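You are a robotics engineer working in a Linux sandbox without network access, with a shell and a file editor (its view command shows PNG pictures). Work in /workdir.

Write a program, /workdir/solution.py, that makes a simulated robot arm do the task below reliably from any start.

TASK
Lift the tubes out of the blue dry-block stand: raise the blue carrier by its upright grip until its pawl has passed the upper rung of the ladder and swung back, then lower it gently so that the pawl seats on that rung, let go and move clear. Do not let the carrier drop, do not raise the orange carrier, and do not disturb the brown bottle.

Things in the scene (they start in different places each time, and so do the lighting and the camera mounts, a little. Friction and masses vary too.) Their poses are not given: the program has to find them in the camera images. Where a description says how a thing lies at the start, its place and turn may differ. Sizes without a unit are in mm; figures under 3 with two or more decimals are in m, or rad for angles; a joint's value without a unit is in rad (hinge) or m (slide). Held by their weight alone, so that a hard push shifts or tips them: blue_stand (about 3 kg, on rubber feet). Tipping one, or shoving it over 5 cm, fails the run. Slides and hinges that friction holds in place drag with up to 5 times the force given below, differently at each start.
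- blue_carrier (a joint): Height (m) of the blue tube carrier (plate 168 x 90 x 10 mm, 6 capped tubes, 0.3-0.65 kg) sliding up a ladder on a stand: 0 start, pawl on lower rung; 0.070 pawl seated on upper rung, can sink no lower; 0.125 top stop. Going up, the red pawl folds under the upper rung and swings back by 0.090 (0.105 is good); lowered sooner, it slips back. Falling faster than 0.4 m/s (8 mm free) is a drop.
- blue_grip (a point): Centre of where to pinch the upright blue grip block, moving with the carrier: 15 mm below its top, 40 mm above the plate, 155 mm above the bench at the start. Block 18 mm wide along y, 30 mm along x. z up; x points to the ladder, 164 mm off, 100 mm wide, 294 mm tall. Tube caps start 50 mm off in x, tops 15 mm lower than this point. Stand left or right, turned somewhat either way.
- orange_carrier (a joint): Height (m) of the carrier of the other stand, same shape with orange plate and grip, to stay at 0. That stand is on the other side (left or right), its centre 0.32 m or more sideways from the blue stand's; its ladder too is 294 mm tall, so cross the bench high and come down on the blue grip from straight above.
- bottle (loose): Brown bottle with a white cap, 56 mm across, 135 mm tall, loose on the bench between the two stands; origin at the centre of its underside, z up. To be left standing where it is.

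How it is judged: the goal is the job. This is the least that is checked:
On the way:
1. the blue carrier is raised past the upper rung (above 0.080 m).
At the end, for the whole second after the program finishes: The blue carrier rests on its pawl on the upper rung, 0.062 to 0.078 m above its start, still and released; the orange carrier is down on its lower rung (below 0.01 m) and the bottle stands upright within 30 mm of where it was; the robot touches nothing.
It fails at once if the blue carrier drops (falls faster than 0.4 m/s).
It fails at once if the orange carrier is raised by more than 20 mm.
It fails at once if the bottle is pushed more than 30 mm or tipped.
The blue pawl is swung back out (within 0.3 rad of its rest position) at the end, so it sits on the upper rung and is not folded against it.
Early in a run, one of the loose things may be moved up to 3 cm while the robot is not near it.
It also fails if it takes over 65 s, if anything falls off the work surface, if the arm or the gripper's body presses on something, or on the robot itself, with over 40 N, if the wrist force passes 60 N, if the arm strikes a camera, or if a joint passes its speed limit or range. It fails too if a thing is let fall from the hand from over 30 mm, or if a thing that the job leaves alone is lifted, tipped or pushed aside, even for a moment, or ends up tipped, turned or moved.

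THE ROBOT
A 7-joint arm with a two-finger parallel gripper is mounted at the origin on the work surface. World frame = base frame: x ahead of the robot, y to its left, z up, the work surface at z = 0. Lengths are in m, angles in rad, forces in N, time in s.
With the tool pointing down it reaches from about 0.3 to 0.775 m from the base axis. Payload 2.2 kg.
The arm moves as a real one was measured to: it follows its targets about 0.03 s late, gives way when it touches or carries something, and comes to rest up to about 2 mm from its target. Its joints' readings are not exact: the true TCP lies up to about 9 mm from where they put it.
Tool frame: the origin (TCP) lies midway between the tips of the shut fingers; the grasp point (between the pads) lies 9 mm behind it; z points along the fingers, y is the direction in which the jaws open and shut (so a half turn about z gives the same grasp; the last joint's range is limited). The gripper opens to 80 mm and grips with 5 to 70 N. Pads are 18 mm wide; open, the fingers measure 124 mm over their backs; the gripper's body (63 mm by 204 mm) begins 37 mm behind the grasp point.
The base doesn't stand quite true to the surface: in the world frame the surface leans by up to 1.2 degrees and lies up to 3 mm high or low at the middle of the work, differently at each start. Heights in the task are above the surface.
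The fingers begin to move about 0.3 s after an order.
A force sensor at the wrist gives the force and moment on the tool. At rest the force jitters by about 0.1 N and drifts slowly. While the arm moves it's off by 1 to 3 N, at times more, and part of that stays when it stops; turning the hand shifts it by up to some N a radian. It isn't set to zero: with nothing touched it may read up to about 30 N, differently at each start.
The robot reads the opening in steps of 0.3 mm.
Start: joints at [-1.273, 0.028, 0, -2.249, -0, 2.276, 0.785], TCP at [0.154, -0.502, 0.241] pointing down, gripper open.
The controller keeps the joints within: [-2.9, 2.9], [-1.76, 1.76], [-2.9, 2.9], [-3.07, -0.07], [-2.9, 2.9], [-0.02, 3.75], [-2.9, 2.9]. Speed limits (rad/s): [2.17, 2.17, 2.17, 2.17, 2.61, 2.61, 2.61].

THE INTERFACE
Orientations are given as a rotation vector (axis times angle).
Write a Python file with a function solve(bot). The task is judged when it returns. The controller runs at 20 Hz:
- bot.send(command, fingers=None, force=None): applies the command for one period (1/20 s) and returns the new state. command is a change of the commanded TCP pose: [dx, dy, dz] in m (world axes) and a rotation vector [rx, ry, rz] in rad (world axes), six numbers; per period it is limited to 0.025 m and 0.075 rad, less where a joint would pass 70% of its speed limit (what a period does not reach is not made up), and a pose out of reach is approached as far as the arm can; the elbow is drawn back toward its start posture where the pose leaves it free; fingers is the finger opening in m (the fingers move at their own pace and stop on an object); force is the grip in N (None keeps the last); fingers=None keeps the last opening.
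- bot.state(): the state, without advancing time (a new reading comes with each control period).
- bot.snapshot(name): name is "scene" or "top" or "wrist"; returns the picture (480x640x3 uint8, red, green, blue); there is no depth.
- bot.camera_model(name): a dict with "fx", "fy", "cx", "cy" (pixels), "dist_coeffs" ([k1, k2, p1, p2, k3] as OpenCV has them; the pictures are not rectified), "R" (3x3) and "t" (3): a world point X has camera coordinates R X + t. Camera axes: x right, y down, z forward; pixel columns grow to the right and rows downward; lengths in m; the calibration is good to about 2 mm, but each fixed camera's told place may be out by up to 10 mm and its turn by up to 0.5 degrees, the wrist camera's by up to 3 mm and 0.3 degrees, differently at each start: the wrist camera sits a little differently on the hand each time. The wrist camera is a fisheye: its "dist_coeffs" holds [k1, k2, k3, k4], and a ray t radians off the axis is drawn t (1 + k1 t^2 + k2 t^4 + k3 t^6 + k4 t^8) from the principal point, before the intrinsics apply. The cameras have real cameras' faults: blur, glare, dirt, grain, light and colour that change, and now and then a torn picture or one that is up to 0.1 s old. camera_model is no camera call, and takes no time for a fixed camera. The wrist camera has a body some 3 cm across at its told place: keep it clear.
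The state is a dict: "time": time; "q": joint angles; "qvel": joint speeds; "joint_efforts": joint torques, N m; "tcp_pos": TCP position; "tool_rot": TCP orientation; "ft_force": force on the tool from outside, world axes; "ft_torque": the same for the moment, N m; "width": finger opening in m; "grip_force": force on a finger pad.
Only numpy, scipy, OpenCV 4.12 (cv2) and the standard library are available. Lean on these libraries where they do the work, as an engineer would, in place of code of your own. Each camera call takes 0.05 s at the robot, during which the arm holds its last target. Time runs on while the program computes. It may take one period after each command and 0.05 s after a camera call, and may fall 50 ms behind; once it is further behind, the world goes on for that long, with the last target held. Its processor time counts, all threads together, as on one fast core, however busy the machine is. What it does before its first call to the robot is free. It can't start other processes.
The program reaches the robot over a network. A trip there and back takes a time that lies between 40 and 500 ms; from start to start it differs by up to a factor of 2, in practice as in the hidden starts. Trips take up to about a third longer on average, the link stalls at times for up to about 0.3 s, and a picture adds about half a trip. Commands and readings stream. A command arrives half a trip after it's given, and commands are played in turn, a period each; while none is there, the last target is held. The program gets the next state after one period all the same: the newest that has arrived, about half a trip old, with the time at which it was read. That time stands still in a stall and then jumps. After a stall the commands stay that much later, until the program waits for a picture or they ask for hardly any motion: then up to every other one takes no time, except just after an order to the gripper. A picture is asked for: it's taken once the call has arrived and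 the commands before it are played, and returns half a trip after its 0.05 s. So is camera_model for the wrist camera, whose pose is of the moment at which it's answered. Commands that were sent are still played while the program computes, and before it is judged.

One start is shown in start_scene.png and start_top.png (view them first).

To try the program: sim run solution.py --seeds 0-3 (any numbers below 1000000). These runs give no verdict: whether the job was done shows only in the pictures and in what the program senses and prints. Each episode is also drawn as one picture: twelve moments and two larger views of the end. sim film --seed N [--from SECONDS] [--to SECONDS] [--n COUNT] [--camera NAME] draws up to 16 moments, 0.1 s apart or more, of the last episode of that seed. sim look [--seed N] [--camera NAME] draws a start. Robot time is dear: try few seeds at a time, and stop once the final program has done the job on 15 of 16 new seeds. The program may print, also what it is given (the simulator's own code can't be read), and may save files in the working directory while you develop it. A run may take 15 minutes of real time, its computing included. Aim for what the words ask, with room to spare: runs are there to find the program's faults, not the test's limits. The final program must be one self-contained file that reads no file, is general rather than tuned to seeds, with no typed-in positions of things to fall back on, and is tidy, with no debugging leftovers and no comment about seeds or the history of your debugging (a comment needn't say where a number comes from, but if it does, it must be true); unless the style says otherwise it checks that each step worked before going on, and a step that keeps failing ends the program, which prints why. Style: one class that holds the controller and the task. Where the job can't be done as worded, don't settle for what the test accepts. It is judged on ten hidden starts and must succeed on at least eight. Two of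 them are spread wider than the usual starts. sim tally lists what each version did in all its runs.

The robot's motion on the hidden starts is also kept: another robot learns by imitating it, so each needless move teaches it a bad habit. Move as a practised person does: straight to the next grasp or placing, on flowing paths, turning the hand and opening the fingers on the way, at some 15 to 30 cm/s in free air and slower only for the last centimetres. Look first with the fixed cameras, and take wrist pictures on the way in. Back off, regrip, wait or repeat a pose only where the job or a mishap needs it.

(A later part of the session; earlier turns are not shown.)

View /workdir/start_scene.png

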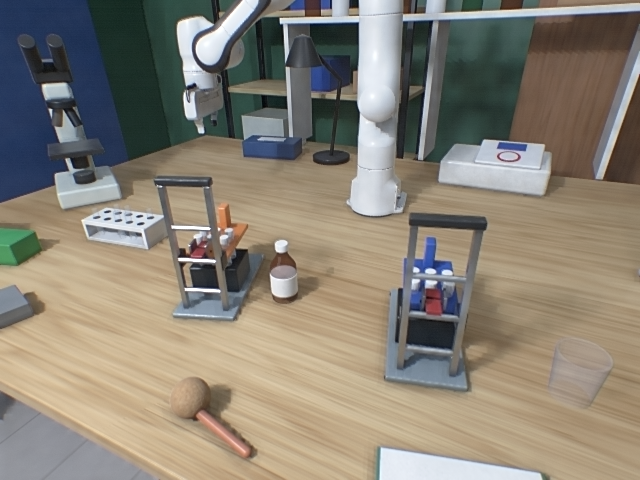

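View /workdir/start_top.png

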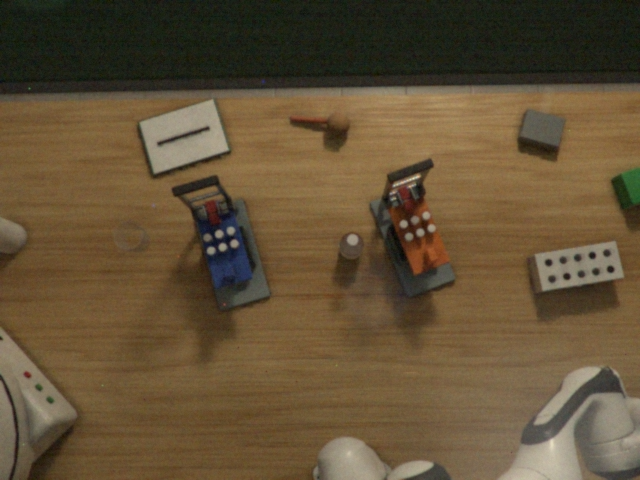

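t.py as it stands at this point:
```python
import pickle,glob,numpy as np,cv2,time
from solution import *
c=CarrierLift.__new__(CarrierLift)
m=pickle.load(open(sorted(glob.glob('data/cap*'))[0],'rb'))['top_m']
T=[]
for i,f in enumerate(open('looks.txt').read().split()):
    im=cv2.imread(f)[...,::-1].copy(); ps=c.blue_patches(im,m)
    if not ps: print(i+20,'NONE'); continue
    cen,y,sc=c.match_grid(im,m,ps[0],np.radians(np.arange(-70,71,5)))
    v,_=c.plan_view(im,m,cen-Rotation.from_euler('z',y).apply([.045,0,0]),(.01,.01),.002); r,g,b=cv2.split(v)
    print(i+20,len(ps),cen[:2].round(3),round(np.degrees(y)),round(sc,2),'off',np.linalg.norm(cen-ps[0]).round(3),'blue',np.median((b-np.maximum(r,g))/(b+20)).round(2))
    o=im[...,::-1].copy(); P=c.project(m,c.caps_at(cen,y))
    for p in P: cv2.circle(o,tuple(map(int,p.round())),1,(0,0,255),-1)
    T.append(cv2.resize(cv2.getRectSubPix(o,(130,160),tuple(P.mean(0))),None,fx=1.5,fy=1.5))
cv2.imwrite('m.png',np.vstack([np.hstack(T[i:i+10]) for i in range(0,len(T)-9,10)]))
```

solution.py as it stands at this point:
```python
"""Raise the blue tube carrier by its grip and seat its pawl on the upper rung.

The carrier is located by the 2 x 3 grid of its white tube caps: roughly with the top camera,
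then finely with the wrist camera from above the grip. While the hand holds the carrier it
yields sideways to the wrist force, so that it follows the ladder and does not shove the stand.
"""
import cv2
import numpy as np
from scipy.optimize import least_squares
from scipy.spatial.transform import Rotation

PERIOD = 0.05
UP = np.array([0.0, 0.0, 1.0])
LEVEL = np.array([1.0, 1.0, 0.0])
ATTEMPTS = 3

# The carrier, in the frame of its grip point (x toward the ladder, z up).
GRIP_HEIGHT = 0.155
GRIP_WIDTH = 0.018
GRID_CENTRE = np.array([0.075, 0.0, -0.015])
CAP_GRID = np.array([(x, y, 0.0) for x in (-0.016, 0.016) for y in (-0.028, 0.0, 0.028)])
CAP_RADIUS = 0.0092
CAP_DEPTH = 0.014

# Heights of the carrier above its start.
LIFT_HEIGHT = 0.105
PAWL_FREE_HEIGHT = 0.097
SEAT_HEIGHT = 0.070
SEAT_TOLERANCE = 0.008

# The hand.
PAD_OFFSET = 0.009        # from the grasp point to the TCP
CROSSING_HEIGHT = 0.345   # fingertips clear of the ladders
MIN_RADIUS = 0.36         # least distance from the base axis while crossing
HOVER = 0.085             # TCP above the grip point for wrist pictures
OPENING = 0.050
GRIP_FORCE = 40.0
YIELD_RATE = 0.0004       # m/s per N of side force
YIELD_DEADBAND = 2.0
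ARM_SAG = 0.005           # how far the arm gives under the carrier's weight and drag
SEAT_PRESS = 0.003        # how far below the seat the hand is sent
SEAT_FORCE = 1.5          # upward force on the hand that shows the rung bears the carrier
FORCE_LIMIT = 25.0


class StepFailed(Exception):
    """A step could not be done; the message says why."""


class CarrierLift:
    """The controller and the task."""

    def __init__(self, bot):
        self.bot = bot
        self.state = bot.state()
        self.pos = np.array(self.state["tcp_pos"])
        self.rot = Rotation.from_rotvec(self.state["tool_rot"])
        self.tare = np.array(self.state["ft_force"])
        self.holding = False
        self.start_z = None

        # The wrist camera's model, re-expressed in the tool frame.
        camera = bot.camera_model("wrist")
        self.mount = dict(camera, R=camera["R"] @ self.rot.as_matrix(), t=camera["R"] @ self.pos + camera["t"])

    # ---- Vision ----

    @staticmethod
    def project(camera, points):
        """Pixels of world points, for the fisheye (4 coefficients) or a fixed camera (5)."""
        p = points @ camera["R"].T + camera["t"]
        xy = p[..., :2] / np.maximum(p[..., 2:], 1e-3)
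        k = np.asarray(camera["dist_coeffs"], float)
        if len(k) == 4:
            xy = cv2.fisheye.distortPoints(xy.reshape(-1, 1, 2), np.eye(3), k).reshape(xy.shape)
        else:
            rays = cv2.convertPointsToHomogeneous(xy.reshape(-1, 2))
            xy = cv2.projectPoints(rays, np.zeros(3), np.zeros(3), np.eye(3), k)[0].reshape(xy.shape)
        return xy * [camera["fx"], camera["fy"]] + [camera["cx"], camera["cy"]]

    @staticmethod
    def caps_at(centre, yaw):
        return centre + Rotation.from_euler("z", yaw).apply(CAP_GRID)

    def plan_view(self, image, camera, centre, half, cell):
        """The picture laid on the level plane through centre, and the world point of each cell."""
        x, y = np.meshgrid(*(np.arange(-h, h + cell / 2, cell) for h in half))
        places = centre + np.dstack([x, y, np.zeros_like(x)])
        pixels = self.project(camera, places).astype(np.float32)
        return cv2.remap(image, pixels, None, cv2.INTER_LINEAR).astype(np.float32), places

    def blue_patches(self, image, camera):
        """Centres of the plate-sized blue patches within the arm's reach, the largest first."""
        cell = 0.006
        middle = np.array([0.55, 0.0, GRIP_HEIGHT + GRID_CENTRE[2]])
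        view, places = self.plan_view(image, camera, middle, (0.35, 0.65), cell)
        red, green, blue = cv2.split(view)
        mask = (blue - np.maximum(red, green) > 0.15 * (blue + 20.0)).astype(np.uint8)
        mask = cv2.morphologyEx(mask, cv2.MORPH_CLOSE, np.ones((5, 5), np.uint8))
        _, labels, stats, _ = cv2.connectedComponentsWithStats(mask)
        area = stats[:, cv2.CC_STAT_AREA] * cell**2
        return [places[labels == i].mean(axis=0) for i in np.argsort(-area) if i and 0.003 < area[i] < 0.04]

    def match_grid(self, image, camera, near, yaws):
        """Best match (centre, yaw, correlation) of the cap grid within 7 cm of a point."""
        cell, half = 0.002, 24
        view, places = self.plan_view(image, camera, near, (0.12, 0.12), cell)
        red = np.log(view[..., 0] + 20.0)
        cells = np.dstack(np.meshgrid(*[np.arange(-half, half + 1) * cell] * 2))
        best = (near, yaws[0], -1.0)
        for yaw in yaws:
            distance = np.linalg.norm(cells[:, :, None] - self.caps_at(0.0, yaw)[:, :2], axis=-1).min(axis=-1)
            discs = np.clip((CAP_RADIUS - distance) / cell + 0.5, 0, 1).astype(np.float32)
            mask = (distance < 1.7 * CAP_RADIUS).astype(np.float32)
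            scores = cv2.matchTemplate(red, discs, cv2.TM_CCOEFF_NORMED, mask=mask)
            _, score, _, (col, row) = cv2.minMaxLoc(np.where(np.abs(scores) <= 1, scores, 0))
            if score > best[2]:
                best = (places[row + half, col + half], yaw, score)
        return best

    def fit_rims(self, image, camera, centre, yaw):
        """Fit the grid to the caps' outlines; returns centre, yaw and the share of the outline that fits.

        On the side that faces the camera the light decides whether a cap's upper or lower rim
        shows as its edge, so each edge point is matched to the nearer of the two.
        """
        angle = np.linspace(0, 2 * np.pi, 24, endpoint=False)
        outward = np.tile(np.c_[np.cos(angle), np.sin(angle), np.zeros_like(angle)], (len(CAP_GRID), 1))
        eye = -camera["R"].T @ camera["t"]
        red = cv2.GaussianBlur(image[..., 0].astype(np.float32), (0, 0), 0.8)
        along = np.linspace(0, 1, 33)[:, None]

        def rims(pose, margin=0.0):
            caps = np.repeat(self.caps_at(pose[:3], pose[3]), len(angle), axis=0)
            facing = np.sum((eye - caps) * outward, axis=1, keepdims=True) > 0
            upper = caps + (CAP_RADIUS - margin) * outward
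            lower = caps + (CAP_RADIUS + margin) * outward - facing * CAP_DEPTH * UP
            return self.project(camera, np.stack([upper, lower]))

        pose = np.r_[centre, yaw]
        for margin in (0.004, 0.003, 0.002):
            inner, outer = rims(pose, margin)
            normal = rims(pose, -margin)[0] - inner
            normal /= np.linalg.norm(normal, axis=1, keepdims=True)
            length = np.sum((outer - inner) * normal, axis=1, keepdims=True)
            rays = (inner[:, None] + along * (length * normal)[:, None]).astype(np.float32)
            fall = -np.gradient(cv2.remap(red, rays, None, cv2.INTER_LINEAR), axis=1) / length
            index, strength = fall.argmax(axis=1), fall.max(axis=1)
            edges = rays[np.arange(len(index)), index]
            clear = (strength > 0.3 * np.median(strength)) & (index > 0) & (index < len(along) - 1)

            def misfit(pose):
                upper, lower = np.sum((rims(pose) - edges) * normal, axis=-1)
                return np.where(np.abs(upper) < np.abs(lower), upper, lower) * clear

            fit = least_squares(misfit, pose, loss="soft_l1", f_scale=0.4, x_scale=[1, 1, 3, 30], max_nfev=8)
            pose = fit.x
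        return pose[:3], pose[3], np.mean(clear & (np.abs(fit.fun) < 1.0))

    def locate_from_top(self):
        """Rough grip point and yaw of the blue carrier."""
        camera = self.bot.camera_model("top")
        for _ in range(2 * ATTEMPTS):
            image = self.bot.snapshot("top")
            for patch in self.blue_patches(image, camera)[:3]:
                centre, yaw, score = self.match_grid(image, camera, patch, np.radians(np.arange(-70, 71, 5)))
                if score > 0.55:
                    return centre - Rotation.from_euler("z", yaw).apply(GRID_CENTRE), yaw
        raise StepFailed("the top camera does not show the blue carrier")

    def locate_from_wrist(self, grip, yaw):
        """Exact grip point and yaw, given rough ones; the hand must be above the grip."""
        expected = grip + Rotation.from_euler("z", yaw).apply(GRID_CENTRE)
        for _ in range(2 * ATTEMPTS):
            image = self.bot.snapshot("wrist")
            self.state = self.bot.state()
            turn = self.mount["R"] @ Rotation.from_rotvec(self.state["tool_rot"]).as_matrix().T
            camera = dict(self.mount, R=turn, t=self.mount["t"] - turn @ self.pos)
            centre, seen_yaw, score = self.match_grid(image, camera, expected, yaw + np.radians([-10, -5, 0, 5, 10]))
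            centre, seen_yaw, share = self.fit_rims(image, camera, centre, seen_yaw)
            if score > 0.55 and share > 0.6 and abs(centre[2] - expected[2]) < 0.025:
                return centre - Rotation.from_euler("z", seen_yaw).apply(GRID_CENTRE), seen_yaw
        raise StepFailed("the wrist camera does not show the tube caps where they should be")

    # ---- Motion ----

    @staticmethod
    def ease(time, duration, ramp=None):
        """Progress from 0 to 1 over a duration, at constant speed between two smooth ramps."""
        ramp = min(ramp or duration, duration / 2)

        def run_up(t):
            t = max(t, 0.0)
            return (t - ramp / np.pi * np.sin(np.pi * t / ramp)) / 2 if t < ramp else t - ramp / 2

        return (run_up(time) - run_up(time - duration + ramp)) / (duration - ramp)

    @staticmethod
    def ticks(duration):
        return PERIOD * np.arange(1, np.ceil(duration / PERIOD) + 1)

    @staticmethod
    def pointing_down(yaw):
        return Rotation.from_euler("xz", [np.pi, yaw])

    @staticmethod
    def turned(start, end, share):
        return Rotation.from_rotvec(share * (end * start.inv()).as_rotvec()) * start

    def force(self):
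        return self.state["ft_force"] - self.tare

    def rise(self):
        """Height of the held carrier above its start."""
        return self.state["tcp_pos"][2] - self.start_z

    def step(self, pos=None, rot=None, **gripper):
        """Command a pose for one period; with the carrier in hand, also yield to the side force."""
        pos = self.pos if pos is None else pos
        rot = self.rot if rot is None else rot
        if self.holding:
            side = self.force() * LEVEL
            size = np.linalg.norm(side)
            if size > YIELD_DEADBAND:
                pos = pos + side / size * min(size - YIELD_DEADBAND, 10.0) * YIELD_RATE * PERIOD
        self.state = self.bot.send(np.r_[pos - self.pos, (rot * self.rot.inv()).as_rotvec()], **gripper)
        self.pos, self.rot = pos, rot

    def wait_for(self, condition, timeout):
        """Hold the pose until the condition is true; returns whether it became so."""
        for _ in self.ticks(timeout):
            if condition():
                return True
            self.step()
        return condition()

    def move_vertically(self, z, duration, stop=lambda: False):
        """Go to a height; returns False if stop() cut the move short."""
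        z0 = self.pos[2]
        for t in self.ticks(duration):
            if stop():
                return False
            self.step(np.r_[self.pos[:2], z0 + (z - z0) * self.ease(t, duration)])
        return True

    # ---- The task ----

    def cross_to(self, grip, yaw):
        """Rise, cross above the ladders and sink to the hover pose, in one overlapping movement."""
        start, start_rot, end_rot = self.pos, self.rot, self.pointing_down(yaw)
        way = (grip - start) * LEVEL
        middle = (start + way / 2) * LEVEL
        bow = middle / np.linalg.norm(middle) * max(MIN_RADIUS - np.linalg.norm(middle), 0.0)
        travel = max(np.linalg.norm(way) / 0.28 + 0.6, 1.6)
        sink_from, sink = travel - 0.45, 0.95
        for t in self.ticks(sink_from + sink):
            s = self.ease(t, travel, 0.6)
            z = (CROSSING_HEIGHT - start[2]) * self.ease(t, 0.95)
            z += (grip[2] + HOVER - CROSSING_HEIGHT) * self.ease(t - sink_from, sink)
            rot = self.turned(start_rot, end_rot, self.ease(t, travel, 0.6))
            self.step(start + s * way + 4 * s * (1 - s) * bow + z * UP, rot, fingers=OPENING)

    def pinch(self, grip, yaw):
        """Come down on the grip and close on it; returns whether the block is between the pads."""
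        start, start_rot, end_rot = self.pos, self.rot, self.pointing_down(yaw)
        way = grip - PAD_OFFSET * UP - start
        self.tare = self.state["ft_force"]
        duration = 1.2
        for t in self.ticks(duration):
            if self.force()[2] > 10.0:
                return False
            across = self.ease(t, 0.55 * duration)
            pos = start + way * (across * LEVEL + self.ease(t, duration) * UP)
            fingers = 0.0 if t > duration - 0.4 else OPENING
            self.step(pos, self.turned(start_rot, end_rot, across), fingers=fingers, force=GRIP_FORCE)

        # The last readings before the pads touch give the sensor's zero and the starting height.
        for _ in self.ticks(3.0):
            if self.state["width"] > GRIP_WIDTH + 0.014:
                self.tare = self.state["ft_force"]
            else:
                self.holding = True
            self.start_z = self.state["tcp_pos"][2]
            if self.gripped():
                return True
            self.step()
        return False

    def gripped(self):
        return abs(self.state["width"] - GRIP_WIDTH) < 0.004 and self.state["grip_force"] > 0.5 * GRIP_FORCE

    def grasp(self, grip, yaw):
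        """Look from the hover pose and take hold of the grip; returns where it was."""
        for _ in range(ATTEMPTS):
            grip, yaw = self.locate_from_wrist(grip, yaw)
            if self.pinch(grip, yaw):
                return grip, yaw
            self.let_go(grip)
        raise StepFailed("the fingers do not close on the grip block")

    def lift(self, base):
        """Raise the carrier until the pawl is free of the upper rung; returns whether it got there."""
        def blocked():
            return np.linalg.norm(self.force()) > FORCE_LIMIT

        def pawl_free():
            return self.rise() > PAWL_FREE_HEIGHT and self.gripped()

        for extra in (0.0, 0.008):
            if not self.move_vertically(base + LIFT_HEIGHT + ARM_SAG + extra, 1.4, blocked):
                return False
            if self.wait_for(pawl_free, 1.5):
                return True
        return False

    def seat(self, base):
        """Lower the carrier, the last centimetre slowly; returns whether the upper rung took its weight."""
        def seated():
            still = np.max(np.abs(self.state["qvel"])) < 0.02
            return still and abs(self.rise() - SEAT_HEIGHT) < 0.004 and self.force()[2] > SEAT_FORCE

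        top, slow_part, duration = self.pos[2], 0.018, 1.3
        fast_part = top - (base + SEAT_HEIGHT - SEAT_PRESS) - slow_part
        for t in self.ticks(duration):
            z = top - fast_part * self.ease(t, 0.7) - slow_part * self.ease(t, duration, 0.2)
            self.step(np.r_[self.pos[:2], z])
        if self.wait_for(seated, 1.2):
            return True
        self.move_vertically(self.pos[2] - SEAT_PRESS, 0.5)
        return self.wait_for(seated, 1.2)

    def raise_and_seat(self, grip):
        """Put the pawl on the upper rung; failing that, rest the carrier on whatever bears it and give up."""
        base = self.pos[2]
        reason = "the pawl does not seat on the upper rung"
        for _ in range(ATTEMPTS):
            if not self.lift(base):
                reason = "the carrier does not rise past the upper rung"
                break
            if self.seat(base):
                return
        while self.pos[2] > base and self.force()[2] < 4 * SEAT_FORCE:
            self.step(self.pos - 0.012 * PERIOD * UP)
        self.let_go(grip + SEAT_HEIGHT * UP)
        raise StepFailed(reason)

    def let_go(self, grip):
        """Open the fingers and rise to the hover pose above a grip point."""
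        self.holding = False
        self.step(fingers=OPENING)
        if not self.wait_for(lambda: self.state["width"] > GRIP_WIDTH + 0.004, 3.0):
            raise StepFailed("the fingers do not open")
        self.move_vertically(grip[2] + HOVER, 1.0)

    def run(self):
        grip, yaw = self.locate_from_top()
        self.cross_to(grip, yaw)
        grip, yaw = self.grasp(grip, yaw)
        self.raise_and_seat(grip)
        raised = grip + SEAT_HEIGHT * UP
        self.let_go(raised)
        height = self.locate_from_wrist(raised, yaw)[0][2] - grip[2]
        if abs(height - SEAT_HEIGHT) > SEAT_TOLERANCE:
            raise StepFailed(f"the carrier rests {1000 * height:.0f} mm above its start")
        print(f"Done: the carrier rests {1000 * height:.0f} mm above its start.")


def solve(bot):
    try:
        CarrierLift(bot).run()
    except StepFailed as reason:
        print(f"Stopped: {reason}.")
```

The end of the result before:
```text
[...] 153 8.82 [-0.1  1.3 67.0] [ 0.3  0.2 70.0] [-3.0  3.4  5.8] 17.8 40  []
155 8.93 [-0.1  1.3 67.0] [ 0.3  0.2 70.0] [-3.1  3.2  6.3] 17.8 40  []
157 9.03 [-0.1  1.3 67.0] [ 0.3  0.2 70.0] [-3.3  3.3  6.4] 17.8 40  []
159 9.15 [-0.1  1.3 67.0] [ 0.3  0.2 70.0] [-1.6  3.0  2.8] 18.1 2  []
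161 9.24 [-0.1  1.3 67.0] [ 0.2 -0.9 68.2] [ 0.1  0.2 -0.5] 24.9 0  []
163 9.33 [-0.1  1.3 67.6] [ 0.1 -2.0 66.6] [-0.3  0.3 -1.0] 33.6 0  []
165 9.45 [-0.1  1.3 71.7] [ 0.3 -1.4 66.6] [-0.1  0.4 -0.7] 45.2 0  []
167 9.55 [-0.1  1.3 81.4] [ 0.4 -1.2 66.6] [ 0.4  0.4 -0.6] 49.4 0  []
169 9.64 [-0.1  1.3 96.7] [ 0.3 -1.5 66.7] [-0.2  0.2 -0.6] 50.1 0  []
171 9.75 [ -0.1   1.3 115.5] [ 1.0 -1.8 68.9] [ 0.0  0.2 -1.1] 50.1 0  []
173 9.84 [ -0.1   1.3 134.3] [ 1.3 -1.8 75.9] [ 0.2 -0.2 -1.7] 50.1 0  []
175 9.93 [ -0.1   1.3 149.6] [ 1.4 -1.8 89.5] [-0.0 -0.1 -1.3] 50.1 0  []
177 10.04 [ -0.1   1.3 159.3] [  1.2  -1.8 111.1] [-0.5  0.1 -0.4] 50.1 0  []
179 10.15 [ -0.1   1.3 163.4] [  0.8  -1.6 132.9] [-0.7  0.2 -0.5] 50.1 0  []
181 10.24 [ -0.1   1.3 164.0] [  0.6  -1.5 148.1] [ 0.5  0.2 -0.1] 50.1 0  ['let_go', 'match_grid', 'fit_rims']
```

```bash
cd /workdir; python3 - <<'E'
import pickle,numpy as np
np.set_printoptions(precision=3,suppress=True)
log,_,_=pickle.load(open('data/run_1799219388450.pkl','rb'))
for i in range(160,186,3): print(log[i][2]['qvel'],log[i][2]['q'])
s=open('solution.py').read()
s=s.replace('''        self.state = self.bot.send(np.r_[pos - self.pos, (rot * self.rot.inv()).as_rotvec()], **gripper)
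        self.pos, self.rot = pos, rot
''','''        state = self.bot.send(np.r_[pos - self.pos, (rot * self.rot.inv()).as_rotvec()], **gripper)
        elapsed = state["time"] - self.state["time"]
        if elapsed > 0:
            self.climb_rate = (state["tcp_pos"][2] - self.state["tcp_pos"][2]) / elapsed
        self.state, self.pos, self.rot = state, pos, rot
''').replace('''still = np.max(np.abs(self.state["qvel"])) < 0.02''','still = abs(self.climb_rate) < 0.004').replace('''        self.start_z = None
''','''        self.start_z = None
        self.climb_rate = 0.0
''').replace("abs(self.rise() - SEAT_HEIGHT) < 0.004","abs(self.rise() - SEAT_HEIGHT) < 0.003")
open('solution.py','w').write(s)
E
cat solution.py wrap.txt > dev.py; sim run dev.py --seeds 11,32,53,59 | grep -v -e match_grid
```

```text
[ 0.035 -0.    -0.035 -0.001 -0.007  0.001  0.008] [ 0.25  -0.039  0.102 -2.407  0.009  2.369  1.33 ]
[ 0.033  0.    -0.033 -0.001 -0.004  0.003  0.003] [ 0.256 -0.039  0.096 -2.408  0.009  2.369  1.33 ]
[ 0.031  0.001 -0.03  -0.001 -0.001 -0.     0.002] [ 0.261 -0.039  0.091 -2.408  0.008  2.369  1.33 ]
[ 0.029 -0.001 -0.031 -0.001 -0.001  0.     0.002] [ 0.264 -0.039  0.088 -2.408  0.008  2.369  1.331]
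[ 0.028 -0.    -0.028 -0.    -0.002  0.001  0.001] [ 0.27  -0.039  0.082 -2.408  0.008  2.369  1.331]
[ 0.026  0.001 -0.027  0.    -0.001  0.     0.001] [ 0.274 -0.039  0.079 -2.408  0.007  2.369  1.331]
[ 0.025  0.    -0.025 -0.    -0.001  0.001  0.002] [ 0.277 -0.039  0.075 -2.408  0.007  2.369  1.331]
[ 0.023 -0.001 -0.024  0.    -0.002  0.001  0.001] [ 0.281 -0.039  0.071 -2.408  0.007  2.37   1.331]
[ 0.022  0.001 -0.023  0.    -0.001 -0.     0.001] [ 0.285 -0.039  0.067 -2.408  0.007  2.37   1.332]
seed 11: ran (12.39 s, 0.12 s of it while the program computed)
  peaks (forces smoothed over 0.04 s; joint_speed as a share of its limit): {'wrist_N': 8.88, 'joint_speed': 0.36}
  printed:
    fit_rims 4.72 (array([0.5295, 0.1503, 0.1393]), np.float64(-0.20068146498517664), np.float64(0.9513888888888888))
    pinch 6.37 True
    lift 7.76 True
    seat 9.05 True
    let_go 10.67 None
    fit_rims 10.99 (array([0.5288, 0.1513, 0.2106]), np.float64(-0.20255442754074696), np.float64(0.9444444444444444))
    Done: the carrier rests 71 mm above its start.
    /workdir/data/run_1799219519622.pkl
seed 32: ran (13.06 s, 0.11 s of it while the program computed)
  peaks (forces smoothed over 0.04 s; joint_speed as a share of its limit): {'wrist_N': 11.21, 'joint_speed': 0.31}
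  printed:
    fit_rims 3.86 (array([ 0.4466, -0.2712,  0.1468]), np.float64(-0.6073331355098596), np.float64(0.9722222222222222))
    pinch 5.68 True
    lift 7.38 True
    seat 8.91 True
    let_go 10.87 None
    fit_rims 11.6 (array([ 0.4444, -0.2714,  0.2162]), np.float64(-0.6100693858007724), np.float64(0.9930555555555556))
    Done: the carrier rests 69 mm above its start.
    /workdir/data/run_1799219519279.pkl
seed 53: ran (13.36 s, 0.12 s of it while the program computed)
  peaks (forces smoothed over 0.04 s; joint_speed as a share of its limit): {'wrist_N': 9.01, 'joint_speed': 0.3}
  printed:
    fit_rims 4.65 (array([ 0.668 , -0.1764,  0.1451]), np.float64(0.6178751346505088), np.float64(0.9652777777777778))
    pinch 6.44 True
    lift 7.92 True
    seat 9.46 True
    let_go 11.29 None
    fit_rims 11.91 (array([ 0.6681, -0.1757,  0.2145]), np.float64(0.6180275027903581), np.float64(0.9652777777777778))
    Done: the carrier rests 69 mm above its start.
    /workdir/data/run_1799219519414.pkl
seed 59: ran (12.55 s, 0.12 s of it while the program computed)
  peaks (forces smoothed over 0.04 s; joint_speed as a share of its limit): {'wrist_N': 8.14, 'joint_speed': 0.33}
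  printed:
    fit_rims 4.35 (array([ 0.7187, -0.1173,  0.1497]), np.float64(0.4571952252521848), np.float64(0.9375))
    pinch 6.08 True
    lift 7.47 True
    seat 8.91 True
    let_go 10.52 None
    fit_rims 11.12 (array([ 0.7175, -0.1161,  0.2197]), np.float64(0.45774794941172736), np.float64(0.9375))
    Done: the carrier rests 70 mm above its start.
    /workdir/data/run_1799219519192.pkl
seed 11 drawn, picture: /workdir/pics/film_16_11.png
seed 32 drawn, picture: /workdir/pics/film_16_32.png
seed 53 drawn, picture: /workdir/pics/film_16_53.png
seed 59 drawn, picture: /workdir/pics/film_16_59.png
4 run
```

View /workdir/pics/film_16_32.png

```bash
cd /workdir; sim film --seed 32 --from 0.8 --to 5.5 --n 16 --camera top; python3 - <<'E'
import pickle,numpy as np,glob,cv2
for f in sorted(glob.glob('data/run*'))[-4:]:
    log,pics,ev=pickle.load(open(f,'rb'))
    v=np.array([np.linalg.norm(l[0][:3])/.05 for l in log]); print(np.round(v[::3]*100).astype(int))
E
sed -n '/---- Motion/,$p' solution.py
```

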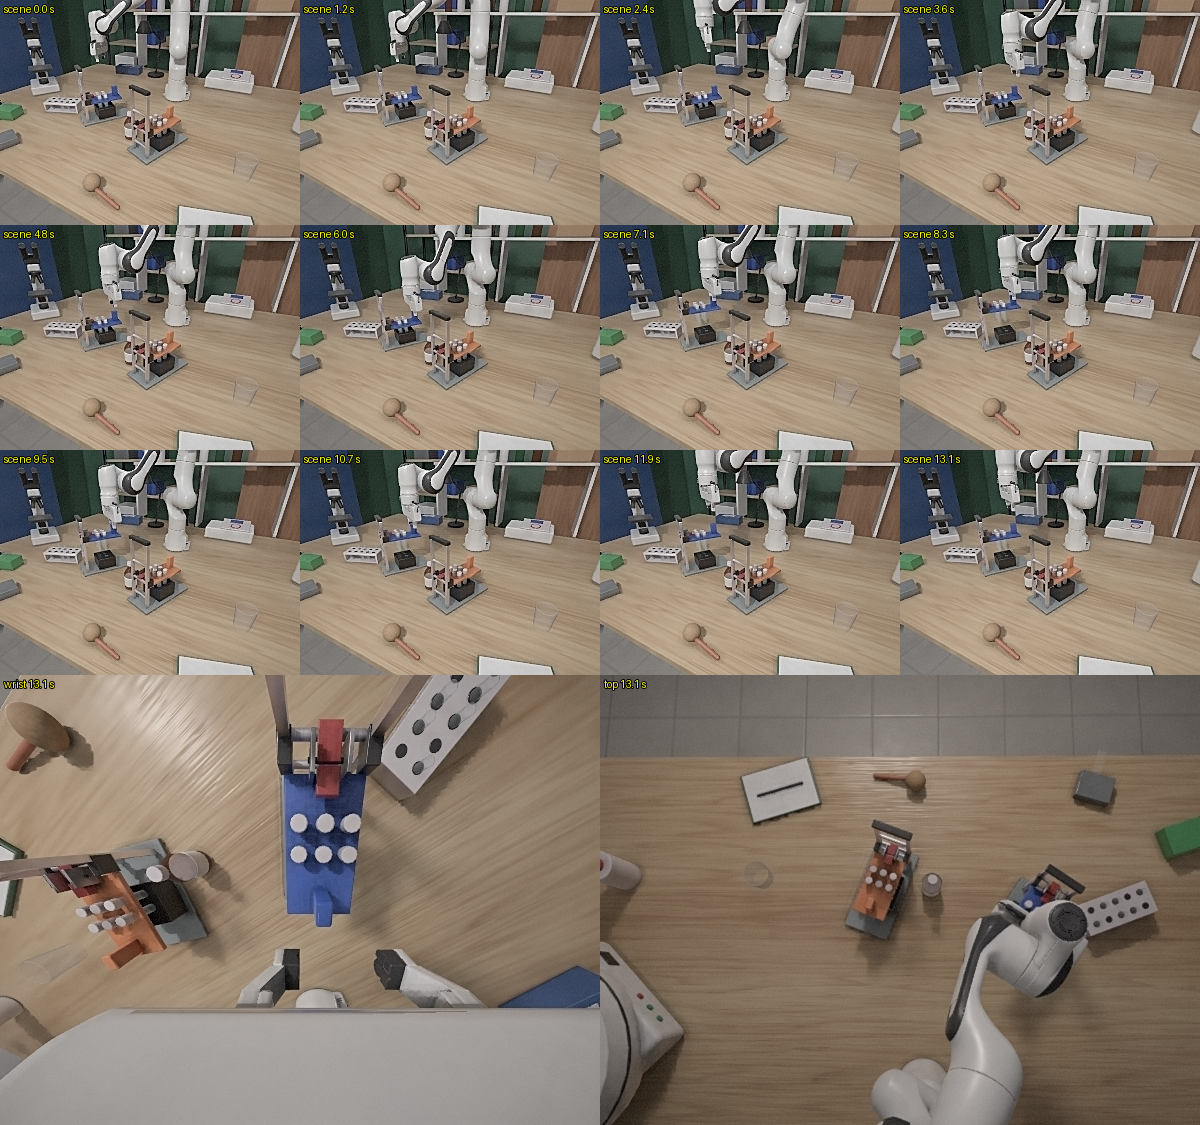

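```text
picture: /workdir/pics/part_0_32.png
[ 0  9 23 33 33 29 28 28 28 28 28 28 28 28 28 25 16 15 21 20 10  1  1  5
 10 14 13 10  4  1  0  0  0  0  2  7 12 15 15 12  7  2  0  3  8  8  4  2
  2  2  1  0  0  0  0  0  0  1  8 17 19 14  5  0]
[ 0  9 23 33 33 29 28 28 28 27 21 13 19 22 15  5  0  2  8 12 14 13  8  3
  0  0  0  0  0  1  5 10 14 16 13  9  4  0  0  0  1  7  9  5  2  2  2  2
  0  0  0  0  0  0  0  0  0  3 11 18 18 11  3]
[ 0  9 23 33 33 29 28 28 28 28 28 28 28 26 17 14 21 20 11  2  0  3  9 13
 15 12  6  2  0  0  0  0  0  2  7 12 15 15 12  7  2  0  0  5  9  7  2  2
  2  2  1  0  0  0  0  0  0  0  1  8 17 19 14  5  0]
[ 0  9 23 33 33 29 28 28 28 28 28 28 28 28 28 28 28 28 24 15 16 22 19  9
  1  1  6 12 15 15 11  5  1  0  0  0  0  4  9 13 16 14 10  5  1  0  5  9
  7  2  2  2  2  1  0  0  0  0  1  8 17 19 14  5  0]
    # ---- Motion ----

    @staticmethod
    def ease(time, duration, ramp=None):
        """Progress from 0 to 1 over a duration, at constant speed between two smooth ramps."""
        ramp = min(ramp or duration, duration / 2)

        def run_up(t):
            t = max(t, 0.0)
            return (t - ramp / np.pi * np.sin(np.pi * t / ramp)) / 2 if t < ramp else t - ramp / 2

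        return (run_up(time) - run_up(time - duration + ramp)) / (duration - ramp)

    @staticmethod
    def ticks(duration):
        return PERIOD * np.arange(1, np.ceil(duration / PERIOD) + 1)

    @staticmethod
    def pointing_down(yaw):
        return Rotation.from_euler("xz", [np.pi, yaw])

    @staticmethod
    def turned(start, end, share):
        return Rotation.from_rotvec(share * (end * start.inv()).as_rotvec()) * start

    def force(self):
        return self.state["ft_force"] - self.tare

    def rise(self):
        """Height of the held carrier above its start."""
        return self.state["tcp_pos"][2] - self.start_z

    def step(self, pos=None, rot=None, **gripper):
        """Command a pose for one period; with the carrier in hand, also yield to the side force."""
        pos = self.pos if pos is None else pos
        rot = self.rot if rot is None else rot
        if self.holding:
            side = self.force() * LEVEL
            size = np.linalg.norm(side)
            if size > YIELD_DEADBAND:
                pos = pos + side / size * min(size - YIELD_DEADBAND, 10.0) * YIELD_RATE * PERIOD
        state = self.bot.send(np.r_[pos - self.pos, (rot * self.rot.inv()).as_rotvec()], **gripper)
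        elapsed = state["time"] - self.state["time"]
        if elapsed > 0:
            self.climb_rate = (state["tcp_pos"][2] - self.state["tcp_pos"][2]) / elapsed
        self.state, self.pos, self.rot = state, pos, rot

    def wait_for(self, condition, timeout):
        """Hold the pose until the condition is true; returns whether it became so."""
        for _ in self.ticks(timeout):
            if condition():
                return True
            self.step()
        return condition()

    def move_vertically(self, z, duration, stop=lambda: False):
        """Go to a height; returns False if stop() cut the move short."""
        z0 = self.pos[2]
        for t in self.ticks(duration):
            if stop():
                return False
            self.step(np.r_[self.pos[:2], z0 + (z - z0) * self.ease(t, duration)])
        return True

    # ---- The task ----

    def cross_to(self, grip, yaw):
        """Rise, cross above the ladders and sink to the hover pose, in one overlapping movement."""
        start, start_rot, end_rot = self.pos, self.rot, self.pointing_down(yaw)
        way = (grip - start) * LEVEL
        middle = (start + way / 2) * LEVEL
        bow = middle / np.linalg.norm(middle) * max(MIN_RADIUS - np.linalg.norm(middle), 0.0)
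        travel = max(np.linalg.norm(way) / 0.28 + 0.6, 1.6)
        sink_from, sink = travel - 0.45, 0.95
        for t in self.ticks(sink_from + sink):
            s = self.ease(t, travel, 0.6)
            z = (CROSSING_HEIGHT - start[2]) * self.ease(t, 0.95)
            z += (grip[2] + HOVER - CROSSING_HEIGHT) * self.ease(t - sink_from, sink)
            rot = self.turned(start_rot, end_rot, self.ease(t, travel, 0.6))
            self.step(start + s * way + 4 * s * (1 - s) * bow + z * UP, rot, fingers=OPENING)

    def pinch(self, grip, yaw):
        """Come down on the grip and close on it; returns whether the block is between the pads."""
        start, start_rot, end_rot = self.pos, self.rot, self.pointing_down(yaw)
        way = grip - PAD_OFFSET * UP - start
        self.tare = self.state["ft_force"]
        duration = 1.2
        for t in self.ticks(duration):
            if self.force()[2] > 10.0:
                return False
            across = self.ease(t, 0.55 * duration)
            pos = start + way * (across * LEVEL + self.ease(t, duration) * UP)
            fingers = 0.0 if t > duration - 0.4 else OPENING
            self.step(pos, self.turned(start_rot, end_rot, across), fingers=fingers, force=GRIP_FORCE)

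        # The last readings before the pads touch give the sensor's zero and the starting height.
        for _ in self.ticks(3.0):
            if self.state["width"] > GRIP_WIDTH + 0.014:
                self.tare = self.state["ft_force"]
            else:
                self.holding = True
            self.start_z = self.state["tcp_pos"][2]
            if self.gripped():
                return True
            self.step()
        return False

    def gripped(self):
        return abs(self.state["width"] - GRIP_WIDTH) < 0.004 and self.state["grip_force"] > 0.5 * GRIP_FORCE

    def grasp(self, grip, yaw):
        """Look from the hover pose and take hold of the grip; returns where it was."""
        for _ in range(ATTEMPTS):
            grip, yaw = self.locate_from_wrist(grip, yaw)
            if self.pinch(grip, yaw):
                return grip, yaw
            self.let_go(grip)
        raise StepFailed("the fingers do not close on the grip block")

    def lift(self, base):
        """Raise the carrier until the pawl is free of the upper rung; returns whether it got there."""
        def blocked():
            return np.linalg.norm(self.force()) > FORCE_LIMIT

        def pawl_free():
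            return self.rise() > PAWL_FREE_HEIGHT and self.gripped()

        for extra in (0.0, 0.008):
            if not self.move_vertically(base + LIFT_HEIGHT + ARM_SAG + extra, 1.4, blocked):
                return False
            if self.wait_for(pawl_free, 1.5):
                return True
        return False

    def seat(self, base):
        """Lower the carrier, the last centimetre slowly; returns whether the upper rung took its weight."""
        def seated():
            still = abs(self.climb_rate) < 0.004
            return still and abs(self.rise() - SEAT_HEIGHT) < 0.003 and self.force()[2] > SEAT_FORCE

        top, slow_part, duration = self.pos[2], 0.018, 1.3
        fast_part = top - (base + SEAT_HEIGHT - SEAT_PRESS) - slow_part
        for t in self.ticks(duration):
            z = top - fast_part * self.ease(t, 0.7) - slow_part * self.ease(t, duration, 0.2)
            self.step(np.r_[self.pos[:2], z])
        if self.wait_for(seated, 1.2):
            return True
        self.move_vertically(self.pos[2] - SEAT_PRESS, 0.5)
        return self.wait_for(seated, 1.2)

    def raise_and_seat(self, grip):
        """Put the pawl on the upper rung; failing that, rest the carrier on whatever bears it and give up."""
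        base = self.pos[2]
        reason = "the pawl does not seat on the upper rung"
        for _ in range(ATTEMPTS):
            if not self.lift(base):
                reason = "the carrier does not rise past the upper rung"
                break
            if self.seat(base):
                return
        while self.pos[2] > base and self.force()[2] < 4 * SEAT_FORCE:
            self.step(self.pos - 0.012 * PERIOD * UP)
        self.let_go(grip + SEAT_HEIGHT * UP)
        raise StepFailed(reason)

    def let_go(self, grip):
        """Open the fingers and rise to the hover pose above a grip point."""
        self.holding = False
        self.step(fingers=OPENING)
        if not self.wait_for(lambda: self.state["width"] > GRIP_WIDTH + 0.004, 3.0):
            raise StepFailed("the fingers do not open")
        self.move_vertically(grip[2] + HOVER, 1.0)

    def run(self):
        grip, yaw = self.locate_from_top()
        self.cross_to(grip, yaw)
        grip, yaw = self.grasp(grip, yaw)
        self.raise_and_seat(grip)
        raised = grip + SEAT_HEIGHT * UP
        self.let_go(raised)
        height = self.locate_from_wrist(raised, yaw)[0][2] - grip[2]
        if abs(height - SEAT_HEIGHT) > SEAT_TOLERANCE:
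            raise StepFailed(f"the carrier rests {1000 * height:.0f} mm above its start")
        print(f"Done: the carrier rests {1000 * height:.0f} mm above its start.")


def solve(bot):
    try:
        CarrierLift(bot).run()
    except StepFailed as reason:
        print(f"Stopped: {reason}.")
```

```bash
cd /workdir; python3 - <<'E'
s=open('solution.py').read()
s=s.replace("np.linalg.norm(way) / 0.28 + 0.6","np.linalg.norm(way) / CROSSING_SPEED + 0.6").replace("self.ease(t, 0.95)\n","self.ease(t, 1.1, 0.4)\n")
s=s.replace("MIN_RADIUS = 0.36 ","CROSSING_SPEED = 0.26\nMIN_RADIUS = 0.36 ")
s=s.replace("# The last readings before the pads touch give the sensor's zero and the starting height.","# The last reading before the pads can touch gives the force sensor's zero.")
s=s.replace('''            self.start_z = self.state["tcp_pos"][2]
            if self.gripped():
''','''            if self.gripped():
                self.start_z = self.state["tcp_pos"][2]
''')
open('solution.py','w').write(s)
E
cat > t.py <<'E'
import pickle,glob,numpy as np,cv2
from solution import *
c=CarrierLift.__new__(CarrierLift); rng=np.random.default_rng(0); res={}
for f in sorted(glob.glob('data/run*')):
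    for e in pickle.load(open(f,'rb'))[2]:
        if e[0]!='fit_rims': continue
        im,cam=e[2][:2]; cen,yaw,_=e[3]
        for kind in ('plain','blur','glare','dirt','dark'):
          for k in range(3):
            v=im.astype(np.float32); p=c.project(cam,cen[None])[0]+rng.normal(0,25,2)
            d2=((np.dstack(np.meshgrid(np.arange(640),np.arange(480)))-p)**2).sum(-1)[...,None]
            if kind=='blur': v=cv2.GaussianBlur(v,(0,0),2.5)
            if kind=='glare': v=v+150*np.exp(-d2/2/60**2)
            if kind=='dirt': a=.7*np.exp(-d2/2/18**2); v=v*(1-a)+60*a
            if kind=='dark': v=v*.25+rng.normal(0,6,v.shape)
            v=v.clip(0,255).astype(np.uint8)
            ex=cen+rng.uniform(-1,1,3)*[.05,.05,.016]; y=yaw+rng.uniform(-.12,.12)
            a=c.match_grid(v,cam,ex,y+np.radians([-10,-5,0,5,10])); b=c.fit_rims(v,cam,a[0],a[1])
            ok=a[2]>.55 and b[2]>.6 and abs(b[0][2]-ex[2])<.025
            res.setdefault(kind,[]).append([ok,a[2],b[2],np.linalg.norm((b[0]-cen)[:2])*1000,abs(b[0]-cen)[2]*1000,np.degrees(abs(b[1]-yaw))])
for k,r in res.items():
    r=np.array(r,float); print(k,len(r),'accepted',r[:,0].mean().round(2),'min',r[:,1:3].min(0).round(2),'max err accepted',r[r[:,0]>0,3:].max(0).round(1),'all',r[:,3:].max(0).round(1))
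E
python3 t.py
```

```text
plain 60 accepted 1.0 min [0.57 0.83] max err accepted [0.1 0.4 0.1] all [0.1 0.4 0.1]
blur 60 accepted 1.0 min [0.65 0.68] max err accepted [0.3 3.1 0.3] all [0.3 3.1 0.3]
glare 60 accepted 0.87 min [0.44 0.68] max err accepted [28.1  0.9  0.3] all [28.1  0.9  0.3]
dirt 60 accepted 1.0 min [0.59 0.82] max err accepted [0.1 0.4 0.1] all [0.1 0.4 0.1]
dark 60 accepted 1.0 min [0.59 0.82] max err accepted [0.2 0.4 0.2] all [0.2 0.4 0.2]
```

```bash
cd /workdir; python3 - <<'E'
s=open('solution.py').read()
s=s.replace('''        red = np.log(view[..., 0] + 20.0)
''','''        red = np.log(view[..., 0] + 20.0)
        red -= cv2.GaussianBlur(red, (0, 0), 6)
        red /= np.sqrt(cv2.GaussianBlur(red * red, (0, 0), 6)) + 0.03
''')
s=s.replace('''        return pose[:3], pose[3], np.mean(clear & (np.abs(fit.fun) < 1.0))''','''        shares = (clear & (np.abs(fit.fun) < 1.0)).reshape(len(CAP_GRID), -1).mean(axis=1)
        return pose[:3], pose[3], np.sort(shares)[:2].mean()''')
s=s.replace('''returns centre, yaw and the share of the outline that fits.

''','''returns centre, yaw and the quality of the fit.

        The quality is the share of outline that fits on the two worst caps, which exposes a grid
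        laid one column off.
''')
s=s.replace("centre, seen_yaw, score = self.match_grid(image, camera, expected","centre, seen_yaw, _ = self.match_grid(image, camera, expected").replace("centre, seen_yaw, share =","centre, seen_yaw, quality =").replace("score > 0.55 and share > 0.6 and","quality > 0.35 and")
open('solution.py','w').write(s)
t=open('t.py').read().replace("a[2]>.55 and b[2]>.6","b[2]>.35").replace("range(3)","range(6)")
t=t.replace("            res.setdefault(kind","""            if k==0:
                w=c.fit_rims(v,cam,cen+Rotation.from_euler('z',yaw).apply([[0,.028,0],[0,-.028,0],[.032,0,0],[-.032,0,0]][rng.integers(4)]),yaw); W.append(w[2])
            res.setdefault(kind""").replace("res={}","res={}; W=[]")+'''
print('wrong-grid quality',np.sort(W)[-5:])
m=pickle.load(open(sorted(glob.glob('data/cap*'))[0],'rb'))['top_m']; S=[]
for f in open('looks.txt').read().split()+[f'pics/look_{i}.png' for i in [1,2,3,6,7,8,9,10,11,12,13,14]]:
    im=cv2.imread(f)[...,::-1].copy(); p=c.blue_patches(im,m)[0]; cen,y,sc=c.match_grid(im,m,p,np.radians(np.arange(-70,71,5))); S.append([sc,*Rotation.from_euler('z',-y).apply(cen-p)[:2]])
print(np.min(S,0),np.max(S,0))
'''
open('t.py','w').write(t)
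E
python3 t.py
```

```text
plain 120 accepted 0.99 min [0.58 0.17] max err accepted [0.1 0.3 0.1] all [28.   0.6  0.2]
blur 120 accepted 0.96 min [0.66 0.29] max err accepted [0.3 3.5 0.2] all [0.3 3.5 0.2]
glare 120 accepted 0.96 min [0.55 0.08] max err accepted [0.4 1.4 0.3] all [28.1  1.4  0.3]
dirt 120 accepted 0.99 min [0.62 0.08] max err accepted [0.1 0.5 0.1] all [28.   0.7  0.1]
dark 120 accepted 0.99 min [0.57 0.27] max err accepted [0.1 0.5 0.2] all [27.9  0.5  0.2]
wrong-grid quality [0.22916667 0.25       0.27083333 0.3125     0.35416667]
[ 0.78618342  0.02125037 -0.0137968 ] [0.89697045 0.04296101 0.0104237 ]
```

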